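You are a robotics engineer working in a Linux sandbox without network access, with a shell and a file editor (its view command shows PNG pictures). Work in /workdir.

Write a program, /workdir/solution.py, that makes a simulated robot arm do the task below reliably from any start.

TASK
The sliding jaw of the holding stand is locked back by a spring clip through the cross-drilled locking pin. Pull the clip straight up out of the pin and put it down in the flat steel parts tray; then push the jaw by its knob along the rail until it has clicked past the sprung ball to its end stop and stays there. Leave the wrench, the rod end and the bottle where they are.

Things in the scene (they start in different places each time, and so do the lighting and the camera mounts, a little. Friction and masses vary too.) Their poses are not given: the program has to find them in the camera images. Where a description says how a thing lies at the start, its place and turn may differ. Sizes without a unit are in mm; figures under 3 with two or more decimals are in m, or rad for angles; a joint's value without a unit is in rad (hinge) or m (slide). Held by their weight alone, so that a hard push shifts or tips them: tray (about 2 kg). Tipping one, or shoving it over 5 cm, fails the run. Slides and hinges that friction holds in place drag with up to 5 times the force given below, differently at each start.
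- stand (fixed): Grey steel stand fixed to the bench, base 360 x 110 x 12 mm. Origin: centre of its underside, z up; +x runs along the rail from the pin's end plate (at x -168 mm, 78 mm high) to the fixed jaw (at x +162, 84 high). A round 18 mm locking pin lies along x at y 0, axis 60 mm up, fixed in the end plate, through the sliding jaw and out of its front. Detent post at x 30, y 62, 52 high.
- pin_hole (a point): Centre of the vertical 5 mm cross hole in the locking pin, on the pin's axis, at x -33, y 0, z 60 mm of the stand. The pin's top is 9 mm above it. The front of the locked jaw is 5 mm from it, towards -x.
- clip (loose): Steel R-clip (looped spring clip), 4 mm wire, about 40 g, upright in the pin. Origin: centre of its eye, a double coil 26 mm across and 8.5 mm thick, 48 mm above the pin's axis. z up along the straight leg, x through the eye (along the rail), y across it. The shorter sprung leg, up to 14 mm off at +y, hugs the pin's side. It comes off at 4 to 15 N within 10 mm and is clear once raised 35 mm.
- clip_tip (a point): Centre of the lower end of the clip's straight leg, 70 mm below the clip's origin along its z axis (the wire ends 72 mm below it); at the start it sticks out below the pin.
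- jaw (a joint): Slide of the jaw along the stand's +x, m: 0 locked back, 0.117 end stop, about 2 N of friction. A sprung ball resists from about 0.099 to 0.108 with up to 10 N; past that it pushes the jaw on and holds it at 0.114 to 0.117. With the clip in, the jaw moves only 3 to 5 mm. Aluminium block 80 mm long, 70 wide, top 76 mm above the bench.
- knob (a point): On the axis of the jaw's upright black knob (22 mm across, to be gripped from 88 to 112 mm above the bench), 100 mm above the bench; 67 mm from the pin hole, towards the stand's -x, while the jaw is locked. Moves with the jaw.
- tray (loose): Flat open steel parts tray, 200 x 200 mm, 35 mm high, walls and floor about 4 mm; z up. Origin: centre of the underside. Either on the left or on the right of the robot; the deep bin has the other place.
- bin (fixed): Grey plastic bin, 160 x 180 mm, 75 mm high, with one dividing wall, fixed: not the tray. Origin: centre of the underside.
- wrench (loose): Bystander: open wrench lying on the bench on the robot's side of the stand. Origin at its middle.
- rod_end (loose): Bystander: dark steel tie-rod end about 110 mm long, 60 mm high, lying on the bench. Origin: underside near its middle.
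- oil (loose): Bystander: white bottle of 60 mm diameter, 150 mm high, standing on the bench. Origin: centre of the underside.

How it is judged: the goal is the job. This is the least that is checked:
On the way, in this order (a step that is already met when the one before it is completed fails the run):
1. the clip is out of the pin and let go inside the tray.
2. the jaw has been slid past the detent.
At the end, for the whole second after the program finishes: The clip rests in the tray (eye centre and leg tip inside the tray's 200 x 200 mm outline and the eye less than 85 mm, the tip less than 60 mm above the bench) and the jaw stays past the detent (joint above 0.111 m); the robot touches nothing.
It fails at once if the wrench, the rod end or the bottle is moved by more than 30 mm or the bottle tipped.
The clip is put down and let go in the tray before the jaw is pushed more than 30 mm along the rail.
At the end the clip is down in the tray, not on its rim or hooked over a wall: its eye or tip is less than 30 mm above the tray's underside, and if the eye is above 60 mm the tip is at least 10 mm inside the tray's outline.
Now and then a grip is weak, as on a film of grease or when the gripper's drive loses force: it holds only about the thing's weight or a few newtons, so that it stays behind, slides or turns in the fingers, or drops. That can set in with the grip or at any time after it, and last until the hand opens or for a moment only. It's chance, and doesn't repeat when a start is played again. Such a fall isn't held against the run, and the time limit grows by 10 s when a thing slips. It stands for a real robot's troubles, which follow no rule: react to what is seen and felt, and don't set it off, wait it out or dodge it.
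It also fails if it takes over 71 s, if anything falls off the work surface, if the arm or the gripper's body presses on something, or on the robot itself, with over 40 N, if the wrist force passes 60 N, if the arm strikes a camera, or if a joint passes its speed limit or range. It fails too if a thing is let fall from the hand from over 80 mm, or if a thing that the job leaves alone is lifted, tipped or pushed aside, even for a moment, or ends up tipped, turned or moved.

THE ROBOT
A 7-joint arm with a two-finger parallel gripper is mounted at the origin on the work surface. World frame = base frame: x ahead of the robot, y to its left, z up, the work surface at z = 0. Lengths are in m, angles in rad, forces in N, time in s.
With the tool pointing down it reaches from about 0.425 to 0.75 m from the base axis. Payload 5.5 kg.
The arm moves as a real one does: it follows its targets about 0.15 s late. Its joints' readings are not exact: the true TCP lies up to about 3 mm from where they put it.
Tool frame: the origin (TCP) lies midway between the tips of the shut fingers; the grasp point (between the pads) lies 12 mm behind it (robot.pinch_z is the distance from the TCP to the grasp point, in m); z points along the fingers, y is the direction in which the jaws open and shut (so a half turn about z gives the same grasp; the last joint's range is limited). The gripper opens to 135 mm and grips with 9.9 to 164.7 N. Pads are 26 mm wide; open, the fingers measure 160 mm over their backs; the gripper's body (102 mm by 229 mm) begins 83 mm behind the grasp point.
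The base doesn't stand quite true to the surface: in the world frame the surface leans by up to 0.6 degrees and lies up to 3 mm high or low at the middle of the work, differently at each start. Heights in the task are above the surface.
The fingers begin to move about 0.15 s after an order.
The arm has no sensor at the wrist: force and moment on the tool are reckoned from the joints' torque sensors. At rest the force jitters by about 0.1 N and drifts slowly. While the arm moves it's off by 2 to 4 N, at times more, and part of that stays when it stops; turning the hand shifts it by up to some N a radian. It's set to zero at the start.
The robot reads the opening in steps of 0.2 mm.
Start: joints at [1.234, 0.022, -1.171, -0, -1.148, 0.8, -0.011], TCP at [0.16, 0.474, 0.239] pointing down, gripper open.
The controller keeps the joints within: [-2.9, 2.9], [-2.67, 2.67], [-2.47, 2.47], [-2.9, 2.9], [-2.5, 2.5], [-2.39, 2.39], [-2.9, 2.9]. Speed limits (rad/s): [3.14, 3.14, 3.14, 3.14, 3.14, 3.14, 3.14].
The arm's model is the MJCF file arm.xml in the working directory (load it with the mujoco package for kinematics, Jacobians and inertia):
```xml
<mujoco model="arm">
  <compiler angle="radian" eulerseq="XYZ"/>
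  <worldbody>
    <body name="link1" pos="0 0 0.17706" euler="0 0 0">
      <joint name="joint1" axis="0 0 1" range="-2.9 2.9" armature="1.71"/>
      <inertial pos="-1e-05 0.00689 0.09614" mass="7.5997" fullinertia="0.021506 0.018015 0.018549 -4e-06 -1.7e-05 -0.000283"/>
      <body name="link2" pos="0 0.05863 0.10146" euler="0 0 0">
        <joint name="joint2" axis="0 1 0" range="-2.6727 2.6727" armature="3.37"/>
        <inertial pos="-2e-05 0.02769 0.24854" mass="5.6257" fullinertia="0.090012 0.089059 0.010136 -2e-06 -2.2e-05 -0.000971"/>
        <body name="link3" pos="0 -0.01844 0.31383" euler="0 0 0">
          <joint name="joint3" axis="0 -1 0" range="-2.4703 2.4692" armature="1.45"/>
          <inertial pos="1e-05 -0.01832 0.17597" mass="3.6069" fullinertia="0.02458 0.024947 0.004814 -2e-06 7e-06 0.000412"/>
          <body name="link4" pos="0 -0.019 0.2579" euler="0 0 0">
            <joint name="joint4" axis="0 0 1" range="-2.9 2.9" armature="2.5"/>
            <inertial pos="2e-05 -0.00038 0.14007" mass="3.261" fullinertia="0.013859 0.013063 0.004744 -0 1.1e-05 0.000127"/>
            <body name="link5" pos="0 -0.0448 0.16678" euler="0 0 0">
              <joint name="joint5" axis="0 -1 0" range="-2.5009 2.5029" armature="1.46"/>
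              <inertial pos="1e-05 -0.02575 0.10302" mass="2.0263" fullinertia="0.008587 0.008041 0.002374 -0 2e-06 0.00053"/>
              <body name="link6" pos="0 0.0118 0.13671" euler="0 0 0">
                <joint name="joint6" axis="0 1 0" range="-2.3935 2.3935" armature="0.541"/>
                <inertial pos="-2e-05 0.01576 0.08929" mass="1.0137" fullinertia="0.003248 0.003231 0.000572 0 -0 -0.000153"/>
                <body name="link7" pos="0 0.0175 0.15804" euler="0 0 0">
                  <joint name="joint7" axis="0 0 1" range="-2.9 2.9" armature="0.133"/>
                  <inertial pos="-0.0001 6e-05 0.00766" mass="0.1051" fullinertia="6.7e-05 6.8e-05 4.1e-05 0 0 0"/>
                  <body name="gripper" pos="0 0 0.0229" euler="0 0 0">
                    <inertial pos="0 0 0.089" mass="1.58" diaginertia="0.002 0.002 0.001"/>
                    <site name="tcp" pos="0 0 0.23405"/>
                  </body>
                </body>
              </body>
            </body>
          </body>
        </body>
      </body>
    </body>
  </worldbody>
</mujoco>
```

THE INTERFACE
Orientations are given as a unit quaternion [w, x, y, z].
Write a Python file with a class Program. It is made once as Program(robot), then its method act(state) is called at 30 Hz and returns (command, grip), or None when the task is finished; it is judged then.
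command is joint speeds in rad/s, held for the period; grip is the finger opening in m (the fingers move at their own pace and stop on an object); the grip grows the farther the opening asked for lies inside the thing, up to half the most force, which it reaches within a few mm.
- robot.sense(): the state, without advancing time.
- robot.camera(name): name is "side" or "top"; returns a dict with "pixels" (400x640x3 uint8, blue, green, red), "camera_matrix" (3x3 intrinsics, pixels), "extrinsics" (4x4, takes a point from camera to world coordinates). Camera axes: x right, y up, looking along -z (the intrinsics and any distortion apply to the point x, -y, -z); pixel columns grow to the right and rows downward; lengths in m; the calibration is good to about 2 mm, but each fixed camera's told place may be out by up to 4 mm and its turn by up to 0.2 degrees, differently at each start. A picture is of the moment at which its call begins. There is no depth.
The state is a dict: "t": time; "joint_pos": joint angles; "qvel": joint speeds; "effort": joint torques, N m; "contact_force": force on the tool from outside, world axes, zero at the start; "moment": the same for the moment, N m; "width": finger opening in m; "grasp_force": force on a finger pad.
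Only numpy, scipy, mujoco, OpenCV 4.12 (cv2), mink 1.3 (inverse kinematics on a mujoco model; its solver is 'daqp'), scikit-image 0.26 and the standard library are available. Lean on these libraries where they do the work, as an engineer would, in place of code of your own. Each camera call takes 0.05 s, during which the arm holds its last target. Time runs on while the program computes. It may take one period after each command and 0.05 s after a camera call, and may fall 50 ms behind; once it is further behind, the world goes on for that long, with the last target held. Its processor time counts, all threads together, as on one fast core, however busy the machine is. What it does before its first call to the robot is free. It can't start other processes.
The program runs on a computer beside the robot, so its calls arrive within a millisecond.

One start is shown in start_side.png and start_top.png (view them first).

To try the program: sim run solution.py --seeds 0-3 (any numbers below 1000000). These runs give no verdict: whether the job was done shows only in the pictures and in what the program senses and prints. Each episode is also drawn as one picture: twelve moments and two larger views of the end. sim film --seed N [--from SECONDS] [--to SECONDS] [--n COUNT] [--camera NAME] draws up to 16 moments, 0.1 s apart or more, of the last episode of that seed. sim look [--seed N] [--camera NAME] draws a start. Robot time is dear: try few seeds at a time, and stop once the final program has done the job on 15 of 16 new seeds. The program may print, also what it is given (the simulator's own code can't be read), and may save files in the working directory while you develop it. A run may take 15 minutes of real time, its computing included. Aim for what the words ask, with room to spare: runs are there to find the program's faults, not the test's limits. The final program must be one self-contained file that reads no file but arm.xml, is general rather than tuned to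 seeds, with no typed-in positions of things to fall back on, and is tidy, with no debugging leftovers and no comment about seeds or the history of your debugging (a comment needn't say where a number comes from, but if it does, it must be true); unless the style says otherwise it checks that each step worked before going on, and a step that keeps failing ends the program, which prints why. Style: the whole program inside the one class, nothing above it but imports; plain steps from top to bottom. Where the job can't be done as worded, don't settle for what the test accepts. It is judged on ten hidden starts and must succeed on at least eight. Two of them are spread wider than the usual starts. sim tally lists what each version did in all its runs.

View /workdir/start_side.png

View /workdir/start_top.png

```bash
cd /workdir; ls -la; sim --help; cat arm.xml | head -5; nproc; python -V
```

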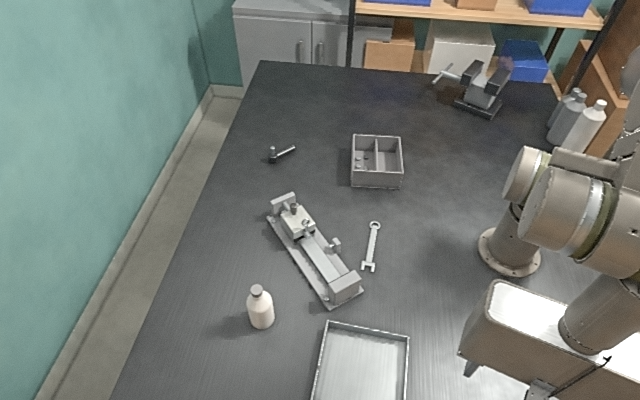

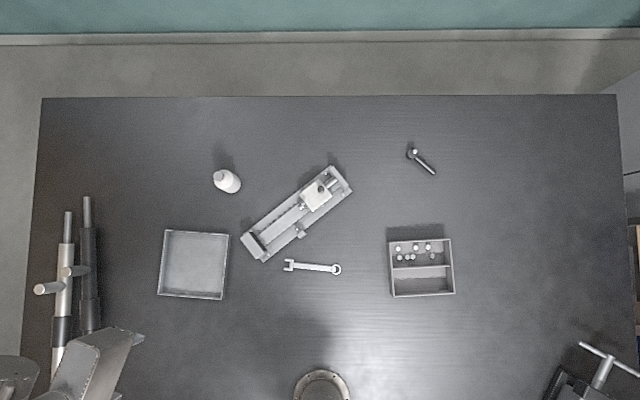

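```text
total 724
drwxr-xr-x  3 agent agent   4096 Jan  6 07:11 .
drwxr-xr-x 23 root  root    4096 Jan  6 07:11 ..
-rw-r--r--  1 agent agent   2418 Jan  1  1970 arm.xml
drwxr-xr-x  2 agent agent   4096 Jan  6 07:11 pics
-rw-r--r--  1 agent agent 360488 Jan  1  1970 start_side.png
-rw-r--r--  1 agent agent 360050 Jan  1  1970 start_top.png
usage: sim [-h] {run,look,film,tally} ...

positional arguments:
  {run,look,film,tally}

options:
  -h, --help            show this help message and exit
<mujoco model="arm">
  <compiler angle="radian" eulerseq="XYZ"/>
  <worldbody>
    <body name="link1" pos="0 0 0.17706" euler="0 0 0">
      <joint name="joint1" axis="0 0 1" range="-2.9 2.9" armature="1.71"/>
4
Python 3.13.15
```

```bash
cd /workdir; sim run --help; sim look --help; sim film --help; sim tally; ls pics; python -c "
import cv2
for n,(x,y) in dict(side=(250,170),top=(230,150)).items():
    im=cv2.imread(f'start_{n}.png')[y:y+150,x:x+150]
    cv2.imwrite(f'/tmp/{n}.png',cv2.resize(im,None,fx=6,fy=6,interpolation=cv2.INTER_CUBIC))
a=cv2.hconcat([cv2.imread('/tmp/side.png'),cv2.imread('/tmp/top.png')]);cv2.imwrite('/tmp/a.png',a)"
```

View /tmp/a.png

```text
usage: sim run [-h] [--seeds SEEDS] [--film] program

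positional arguments:
  program

options:
  -h, --help     show this help message and exit
  --seeds SEEDS
  --film
usage: sim look [-h] [--seed SEED] [--camera CAMERA]

options:
  -h, --help       show this help message and exit
  --seed SEED
  --camera CAMERA
usage: sim film [-h] [--seed SEED] [--from START] [--to STOP] [--n N]
                [--camera CAMERA]

options:
  -h, --help       show this help message and exit
  --seed SEED
  --from START
  --to STOP
  --n N
  --camera CAMERA
no runs yet
```

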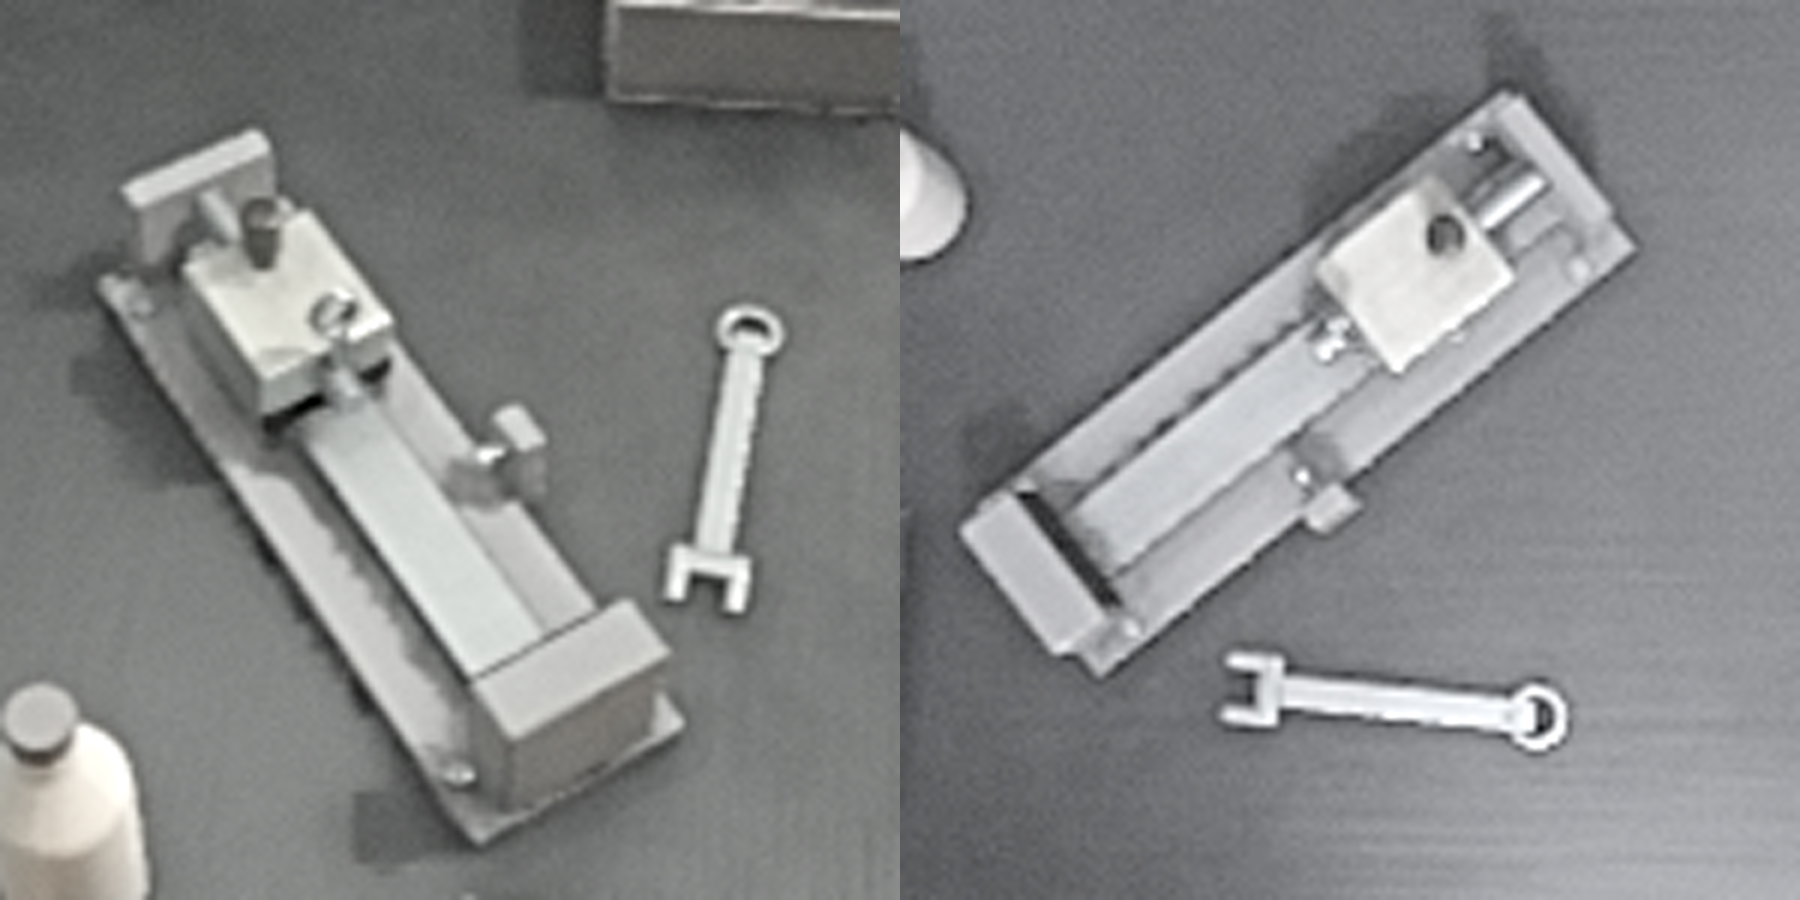

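```bash
cd /workdir; mkdir -p dev data; cat > dev/grab.py <<'E'
import numpy as np, pickle, os, time
class Program:
    def __init__(s, robot):
        s.r=robot
        d={n:[robot.camera(n) for _ in range(2)] for n in ('top','side')}
        d['state']=robot.sense()
        k=len(os.listdir('data'))
        pickle.dump(d,open(f'data/g{time.time():.3f}.pkl','wb'))
        print([a for a in dir(robot) if not a.startswith('_')], robot.pinch_z)
        print(d['state'])
        for n in ('top','side'): print({k:v for k,v in d[n][0].items() if k!='pixels'})
    def act(s,st): return None
E
time sim run dev/grab.py --seeds 0-1; ls data pics; time sim look --seed 2; ls pics
```

```text
seed 0: ran (1.5 s)
  peaks (forces smoothed over 0.04 s; joint_speed as a share of its limit): {'wrist_N': 0.04, 'joint_speed': 0.0}
  printed:
    ['MotionError', 'camera', 'pinch_z', 'sense'] 0.0115
    {'t': 0.2, 'joint_pos': array([ 1.23360533e+00,  2.29783049e-02, -1.17157454e+00,  7.52541734e-05,
           -1.14814316e+00,  8.00198490e-01, -1.13970069e-02]), 'qvel': array([-2.78690660e-04,  5.42645411e-04,  1.38210224e-04,  1.45206632e-03,
            2.37685293e-05,  9.03959564e-04, -1.14755137e-04]), 'effort': array([-5.86547618e-02, -5.51831609e+01,  3.96342958e+01, -1.75531426e+00,
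            6.00272012e+00,  9.14331387e-02,  1.47143356e-02]), 'contact_force': array([-0.09010488, -0.0311817 , -0.093047  ]), 'moment': array([-0.00485265, -0.00089646,  0.00997553]), 'grasp_force': 0.0, 'width': 0.135096}
    {'camera_matrix': array([[385.12697125,   0.        , 324.05828407],
           [  0.        , 385.12697125, 201.22849405],
           [  0.        ,   0.        ,   1.        ]]), 'extrinsics': array([[-0.00592436,  0.99541388, -0.09547827,  0.47055063],
           [-0.99997687, -0.00621638, -0.00276138, -0.04289981],
           [-0.00334225,  0.0954597 ,  0.99542768,  1.22727146],
           [ 0.        ,  0.        ,  0.        ,  1.        ]])}
    {'camera_matrix': array([[399.20563381,   0.        , 318.0667205 ],
           [  0.        , 399.20563381, 206.34816043],
           [  0.        ,   0.        ,   1.        ]]), 'extrinsics': array([[-0.98327809,  0.14214444, -0.1138383 ,  0.45125023],
           [-0.1816771 , -0.72256514,  0.66700304,  0.72322053],
           [ 0.01255519,  0.67653129,  0.73630686,  0.9325873 ],
           [ 0.        ,  0.        ,  0.        ,  1.        ]])}
seed 1: ran (1.5 s)
  peaks (forces smoothed over 0.04 s; joint_speed as a share of its limit): {'wrist_N': 0.03, 'joint_speed': 0.0}
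  printed:
    ['MotionError', 'camera', 'pinch_z', 'sense'] 0.0115
    {'t': 0.2, 'joint_pos': array([ 1.23360360e+00,  2.29810423e-02, -1.17157141e+00,  7.72770863e-05,
           -1.14815403e+00,  8.00201617e-01, -1.14008678e-02]), 'qvel': array([ 2.05181625e-04, -6.49483372e-04,  5.03962583e-05,  8.74175232e-04,
            8.73025334e-06, -7.99267216e-04,  1.48126803e-04]), 'effort': array([-3.51430943e-01, -5.47043107e+01,  3.95933696e+01, -1.77104443e+00,
            4.09325610e+00, -1.54077612e-02,  4.31961017e-02]), 'contact_force': array([-0.04061864, -0.03110327, -0.08137086]), 'moment': array([ 0.00029373, -0.01415603,  0.01632797]), 'grasp_force': 0.0, 'width': 0.135096}
    {'camera_matrix': array([[385.12697125,   0.        , 324.05828407],
           [  0.        , 385.12697125, 201.22849405],
           [  0.        ,   0.        ,   1.        ]]), 'extrinsics': array([[-2.01722340e-02,  9.95104441e-01, -9.67482968e-02,
             4.65642065e-01],
           [-9.99796204e-01, -2.01544940e-02,  1.16070768e-03,
            -2.55669997e-02],
           [-7.94887609e-04,  9.67519940e-02,  9.95308203e-01,
             1.24809071e+00],
           [ 0.00000000e+00,  0.00000000e+00,  0.00000000e+00,
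             1.00000000e+00]])}
    {'camera_matrix': array([[399.20563381,   0.        , 318.0667205 ],
           [  0.        , 399.20563381, 206.34816043],
           [  0.        ,   0.        ,   1.        ]]), 'extrinsics': array([[-0.98909294,  0.10411692, -0.10418646,  0.45838683],
           [-0.14713768, -0.7308727 ,  0.66646501,  0.74345169],
           [-0.00675676,  0.67452559,  0.73822055,  0.9402992 ],
           [ 0.        ,  0.        ,  0.        ,  1.        ]])}
2 run
data:
g1799219520.813.pkl
g1799219521.038.pkl

pics:
picture: /workdir/pics/look_1.png
look_1.png

real	0m3.101s
user	0m0.029s
sys	0m0.000s

real	0m1.641s
user	0m0.022s
sys	0m0.011s
```

```bash
cd /workdir; sed -i '/print/d' dev/grab.py; sim run dev/grab.py --seeds 2-23 | grep -c ran; i=0; for f in $(ls data/g*.pkl|sort); do mv $f data/s$i.pkl; i=$((i+1)); done; ls data; python -c "
import cv2,pickle,numpy as np
for n in ('top','side'):
  for h in (0,1):
    ims=[pickle.load(open(f'data/s{i}.pkl','rb'))[n][0]['pixels'] for i in range(h*12,h*12+12)]
    cv2.imwrite(f'/tmp/{n}{h}.png',cv2.vconcat([cv2.hconcat(ims[r*3:r*3+3]) for r in range(4)]))
"
```

View /tmp/top0.png

View /tmp/side0.png

View /tmp/top1.png

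```text
22
s0.pkl
s1.pkl
s10.pkl
s11.pkl
s12.pkl
s13.pkl
s14.pkl
s15.pkl
s16.pkl
s17.pkl
s18.pkl
s19.pkl
s2.pkl
s20.pkl
s21.pkl
s22.pkl
s23.pkl
s3.pkl
s4.pkl
s5.pkl
s6.pkl
s7.pkl
s8.pkl
s9.pkl
```

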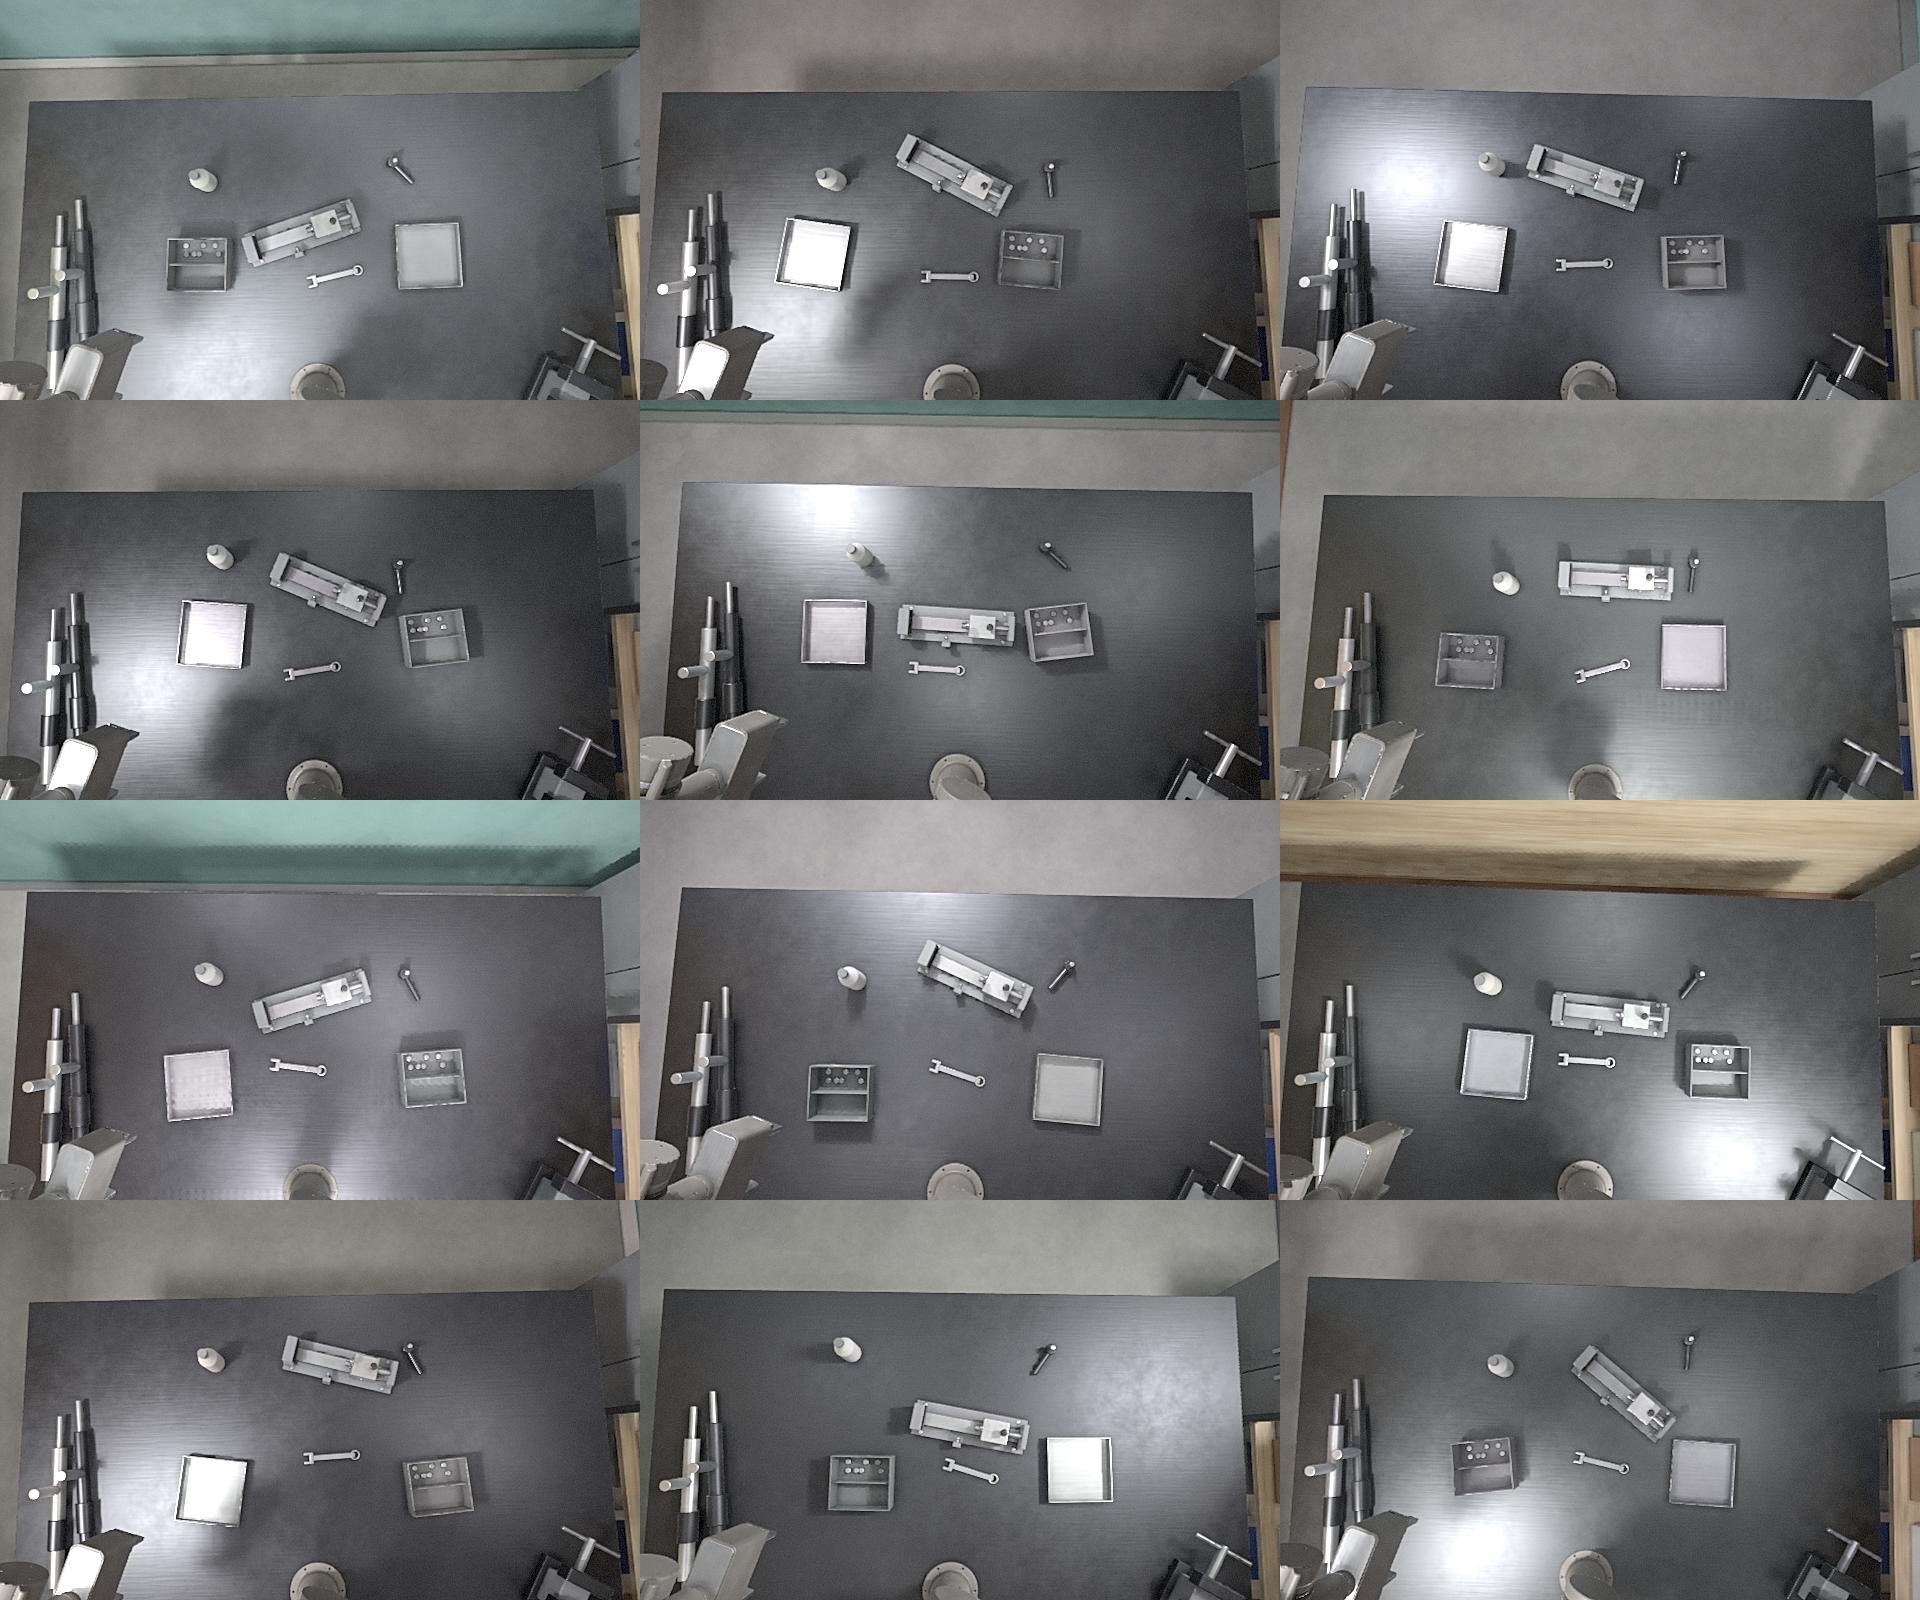

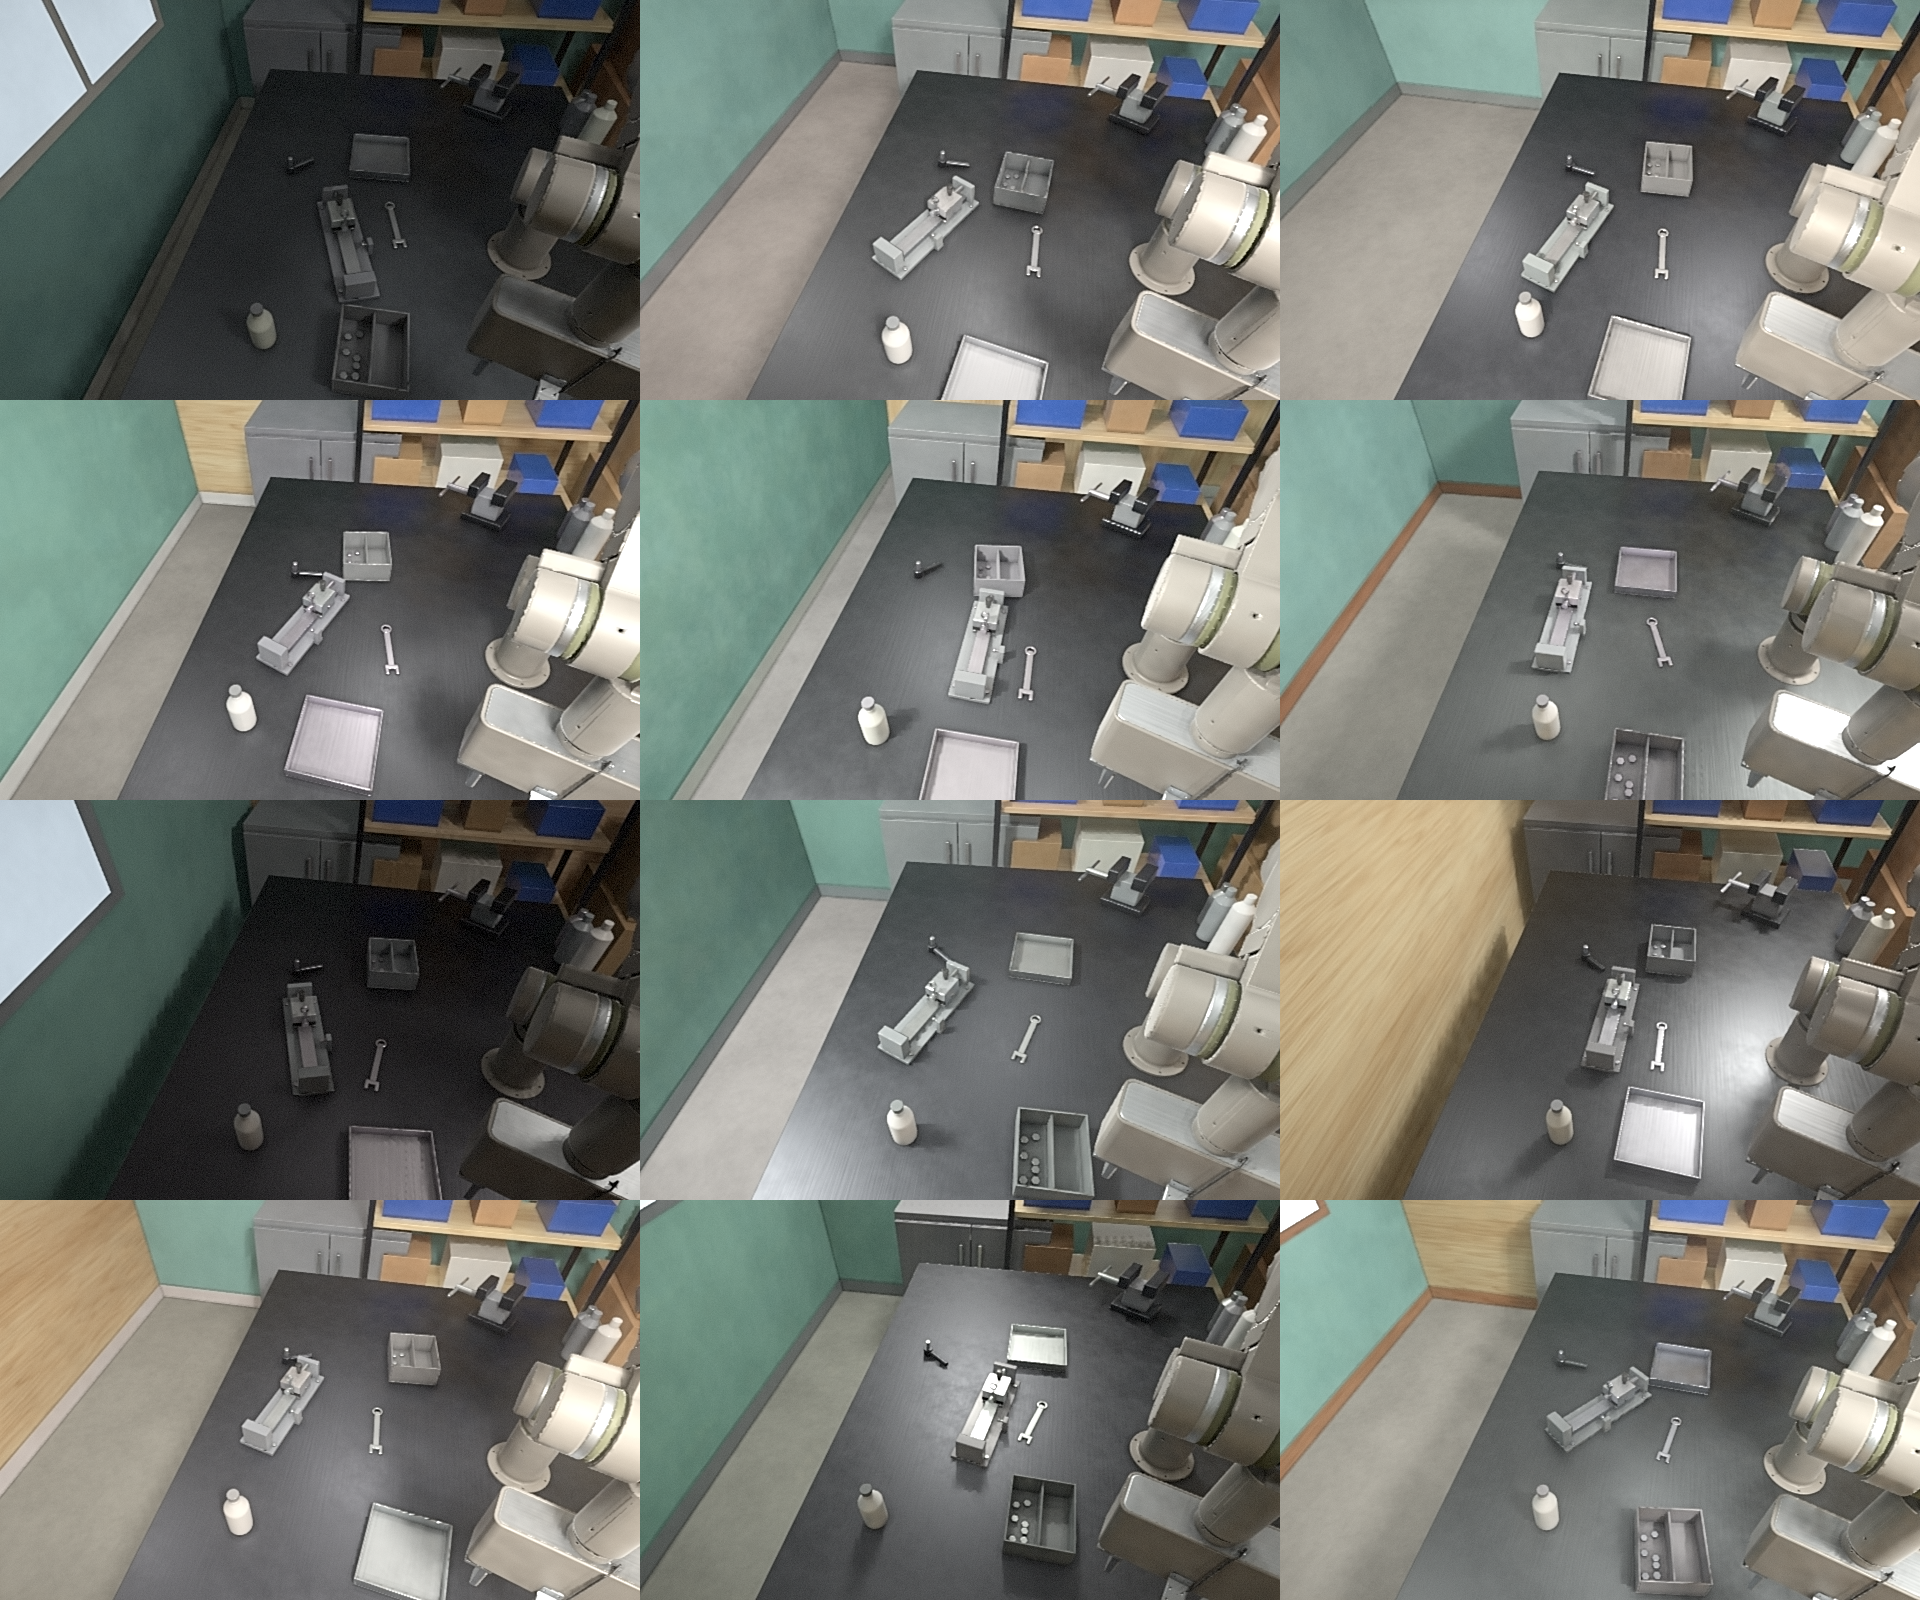

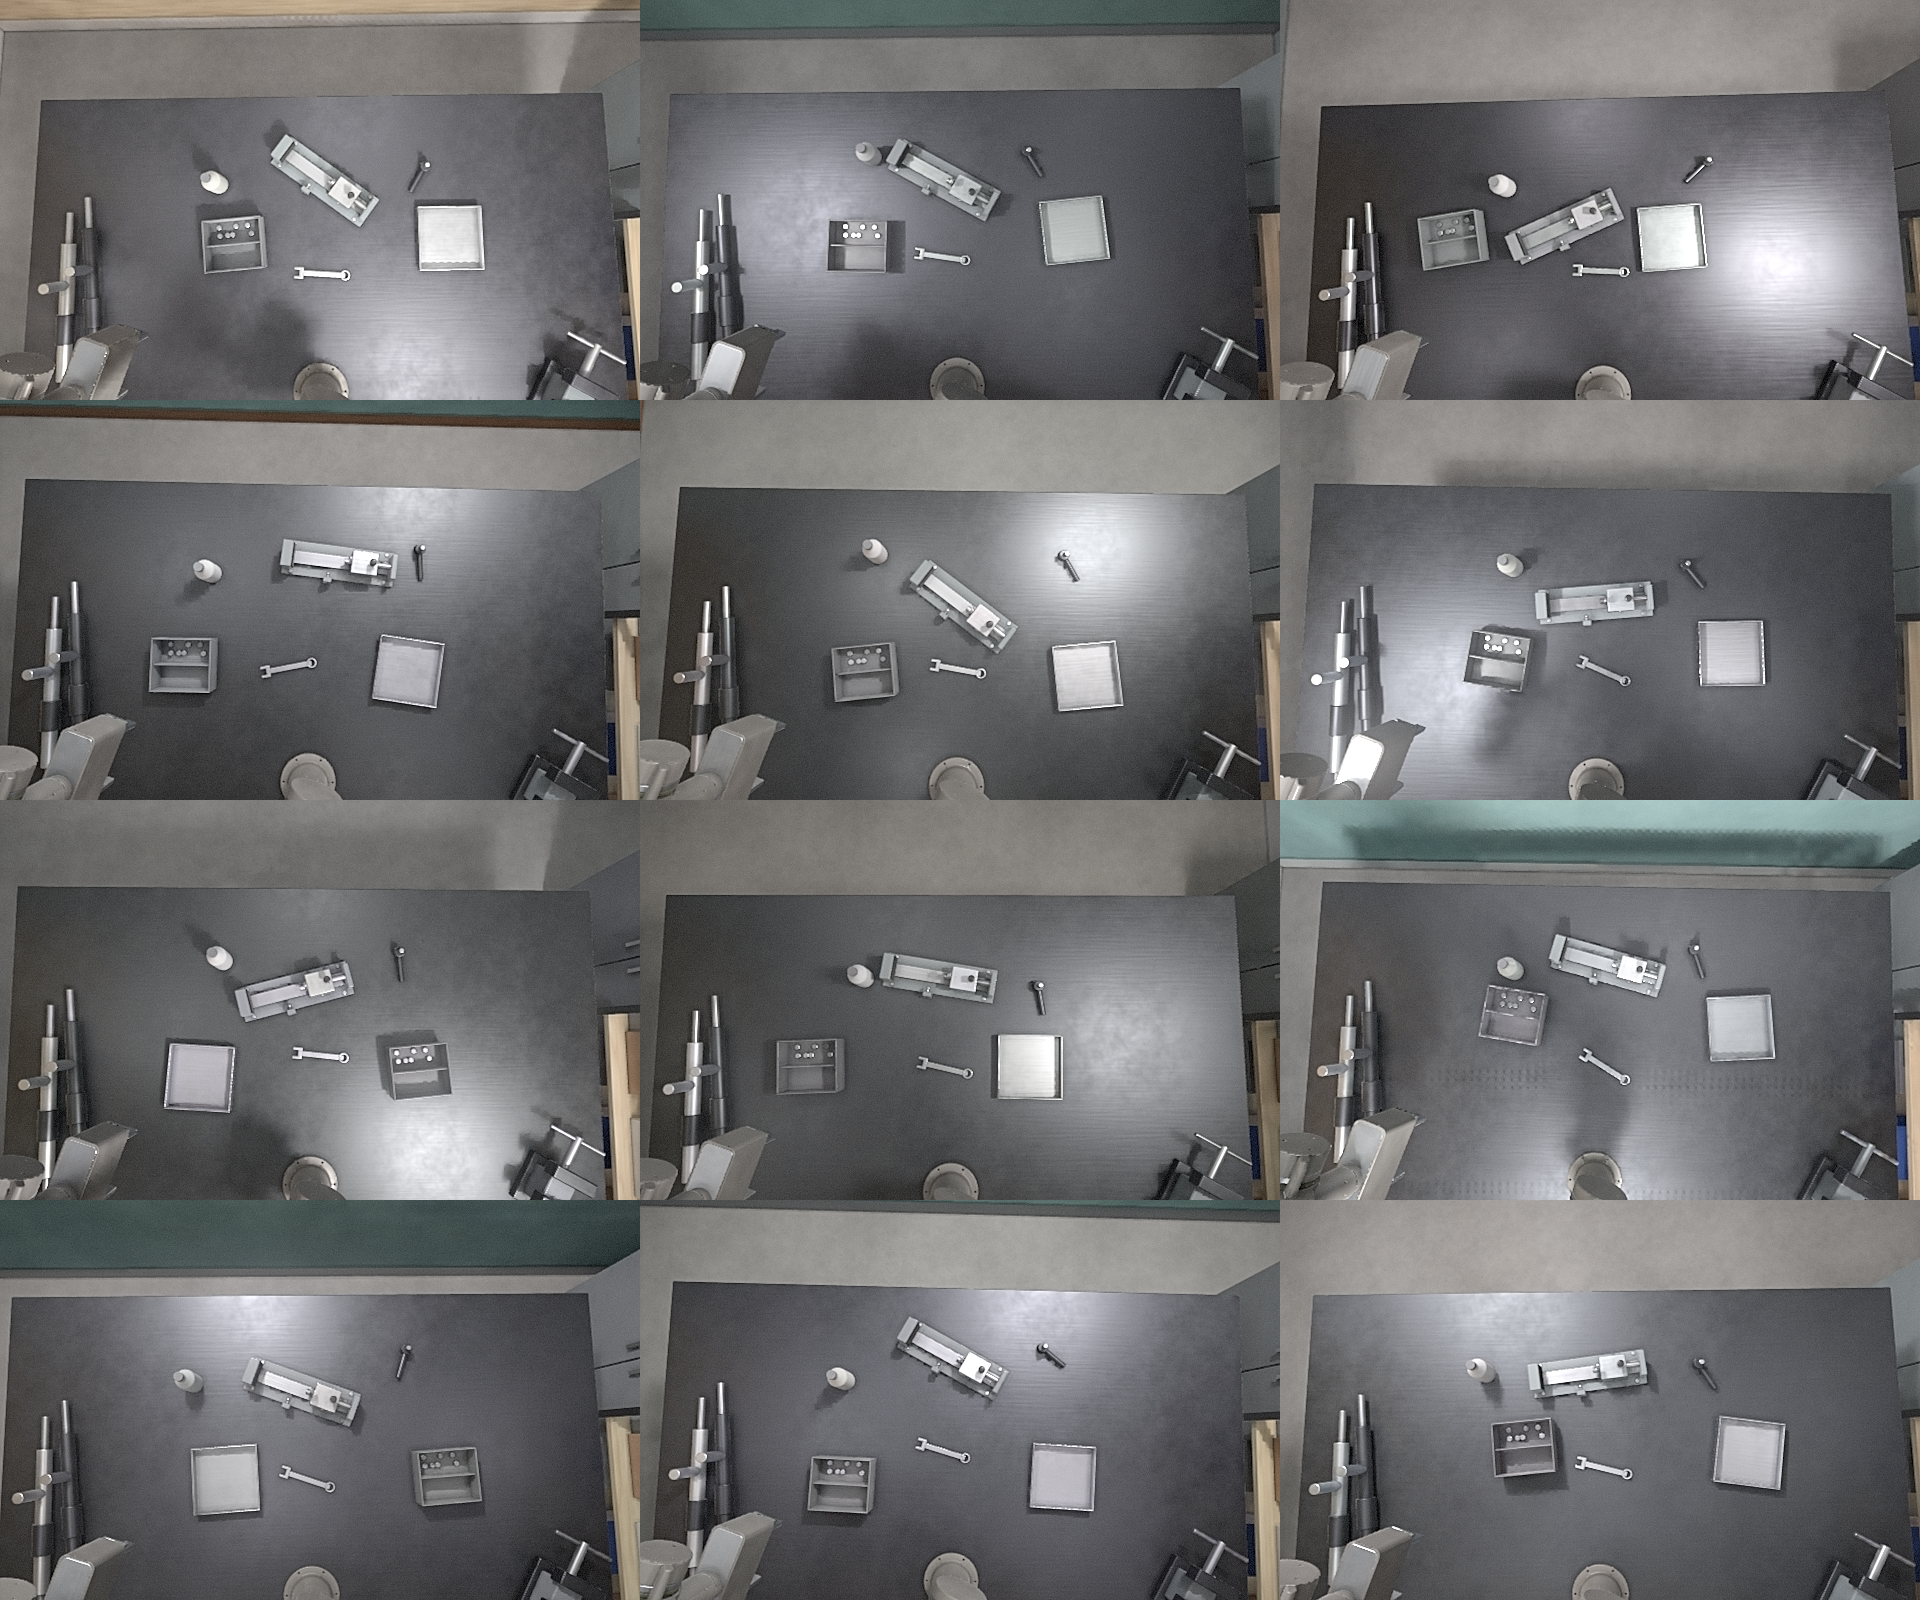

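```bash
cd /workdir; cat > dev/geo.py <<'E'
import numpy as np, cv2, pickle
from scipy.ndimage import map_coordinates
from scipy.optimize import minimize
def load(i): 
    d=pickle.load(open(f'data/s{i}.pkl','rb')); o={}
    for n in('top','side'):
        c=dict(d[n][0]); c['img']=np.mean([x['pixels'] for x in d[n]],axis=0).astype(np.float32); c['g']=c['img'].mean(2); o[n]=c
    return o
def proj(c,P):
    E=c['extrinsics'];K=c['camera_matrix'];p=(P-E[:3,3])@E[:3,:3]
    return np.stack([K[0,2]+K[0,0]*p[...,0]/-p[...,2],K[1,2]+K[1,1]*p[...,1]/p[...,2]],-1)
def Rz(a): return np.array([[np.cos(a),-np.sin(a),0],[np.sin(a),np.cos(a),0],[0,0,1]])
def rect(c,P,key='g'):
    uv=proj(c,P).astype(np.float32); return cv2.remap(c[key],uv[...,0],uv[...,1],cv2.INTER_CUBIC)
def coarse(c,L,W,z,yaws):
    s=.003; xs=np.arange(.2,1.0,s); ys=np.arange(-.65,.65,s)
    X,Y=np.meshgrid(xs,ys); g=np.log(cv2.GaussianBlur(rect(c,np.stack([X,Y,X*0+z],-1)),(0,0),.8).clip(0)+10)
    gx=cv2.Sobel(g,-1,1,0)/8;gy=cv2.Sobel(g,-1,0,1)/8
    m=gx*gx+gy*gy+.03**2; a=(gx*gx-gy*gy)/m;b=2*gx*gy/m
    a=cv2.GaussianBlur(a,(0,0),1);b=cv2.GaussianBlur(b,(0,0),1)
    best=[]
    for t in yaws:
        k=np.zeros((131,131),np.float32)
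        R=Rz(t)[:2,:2]
        for sg in(-1,1):
            for u in np.arange(-L/2,L/2,s/2): p=np.round(R@[u,sg*W/2]/s).astype(int)+65;k[p[1],p[0]]-=1
            for u in np.arange(-W/2,W/2,s/2): p=np.round(R@[sg*L/2,u]/s).astype(int)+65;k[p[1],p[0]]+=1
        r=cv2.filter2D(a*np.float32(np.cos(2*t))+b*np.float32(np.sin(2*t)),-1,k/abs(k).sum())
        _,v,_,l=cv2.minMaxLoc(r); best.append((v,xs[l[0]],ys[l[1]],t))
    return max(best)
if __name__=='__main__':
    out=[];poses=[]
    for i in range(24):
        c=load(i)['top']; v,x,y,t=coarse(c,.36,.11,.012,np.radians(np.arange(0,180,1.5)))
        tr=coarse(c,.196,.196,.035,np.radians(np.arange(-45,45,2)))
        print(i,np.round([v,x,y,np.degrees(t)],3),np.round(tr,3)); poses.append((x,y,t))
        U,V=np.meshgrid(np.arange(-.21,.21,.001),-np.arange(-.09,.09,.001))
        out.append(rect(c,np.stack([U,V,U*0+.012],-1)@Rz(t).T+[x,y,0],'img'))
    np.save('data/poses.npy',poses)
    cv2.imwrite('/tmp/a.png',cv2.vconcat([cv2.hconcat(out[r*4:r*4+4]) for r in range(6)]))
E
python dev/geo.py
```

View /tmp/a.png

```text
0 [6.48e-01 4.88e-01 4.60e-02 1.08e+02] [ 0.719  0.407 -0.347  0.017]
1 [7.12e-01 6.80e-01 7.00e-03 6.30e+01] [ 0.809  0.425  0.424 -0.157]
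2 [7.32e-01 6.71e-01 3.70e-02 7.20e+01] [ 0.744  0.41   0.37  -0.122]
3 [ 6.99e-01  6.20e-01 -3.50e-02  6.60e+01] [ 0.76   0.482  0.31  -0.052]
4 [7.00e-01 4.88e-01 7.00e-03 8.70e+01] [0.827 0.458 0.394 0.017]
5 [ 7.47e-01  6.62e-01 -4.70e-02  8.85e+01] [ 0.707  0.425 -0.302 -0.017]
6 [7.02e-01 5.87e-01 7.00e-03 1.08e+02] [0.752 0.326 0.343 0.122]
7 [ 0.654  0.998 -0.611 90.   ] [ 0.76   0.323 -0.335 -0.052]
8 [ 7.49e-01  5.42e-01 -5.90e-02  8.55e+01] [ 0.808  0.38   0.283 -0.087]
9 [ 0.707  0.713 -0.08  75.   ] [ 0.77   0.326  0.322 -0.122]
10 [ 7.26e-01  5.06e-01 -4.70e-02  7.95e+01] [ 0.818  0.374 -0.395  0.017]
11 [ 0.7    0.593 -0.098 51.   ] [ 0.729  0.341 -0.356 -0.052]
12 [ 6.97e-01  6.62e-01 -5.00e-03  5.40e+01] [ 0.791  0.467 -0.41   0.017]
13 [6.53e-01 6.53e-01 4.00e-02 6.15e+01] [ 0.764  0.488 -0.368  0.087]
14 [  0.724   0.515   0.121 112.5  ] [ 0.806  0.479 -0.224  0.052]
15 [ 6.72e-01  6.86e-01 -7.40e-02  8.40e+01] [ 0.804  0.347 -0.302 -0.122]
16 [ 0.668  0.998  0.604 90.   ] [ 0.816  0.344 -0.398  0.122]
17 [6.99e-01 5.66e-01 3.10e-02 9.60e+01] [ 0.714  0.416 -0.401  0.017]
18 [7.35e-01 6.02e-01 5.20e-02 1.05e+02] [ 0.809  0.335  0.34  -0.052]
19 [7.02e-01 6.71e-01 5.20e-02 8.10e+01] [ 0.811  0.386 -0.242 -0.017]
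20 [ 7.23e-01  6.83e-01 -1.10e-02  7.50e+01] [ 0.763  0.488 -0.443  0.052]
21 [5.85e-01 6.26e-01 1.00e-02 6.90e+01] [0.775 0.359 0.262 0.052]
22 [ 0.633  0.998  0.517 90.   ] [ 0.766  0.332 -0.347 -0.052]
23 [6.38e-01 6.74e-01 1.00e-02 9.75e+01] [ 0.749  0.419 -0.455 -0.122]
[ WARN:0@26.503] global loadsave.cpp:1063 imwrite_ Unsupported depth image for selected encoder is fallbacked to CV_8U.
```

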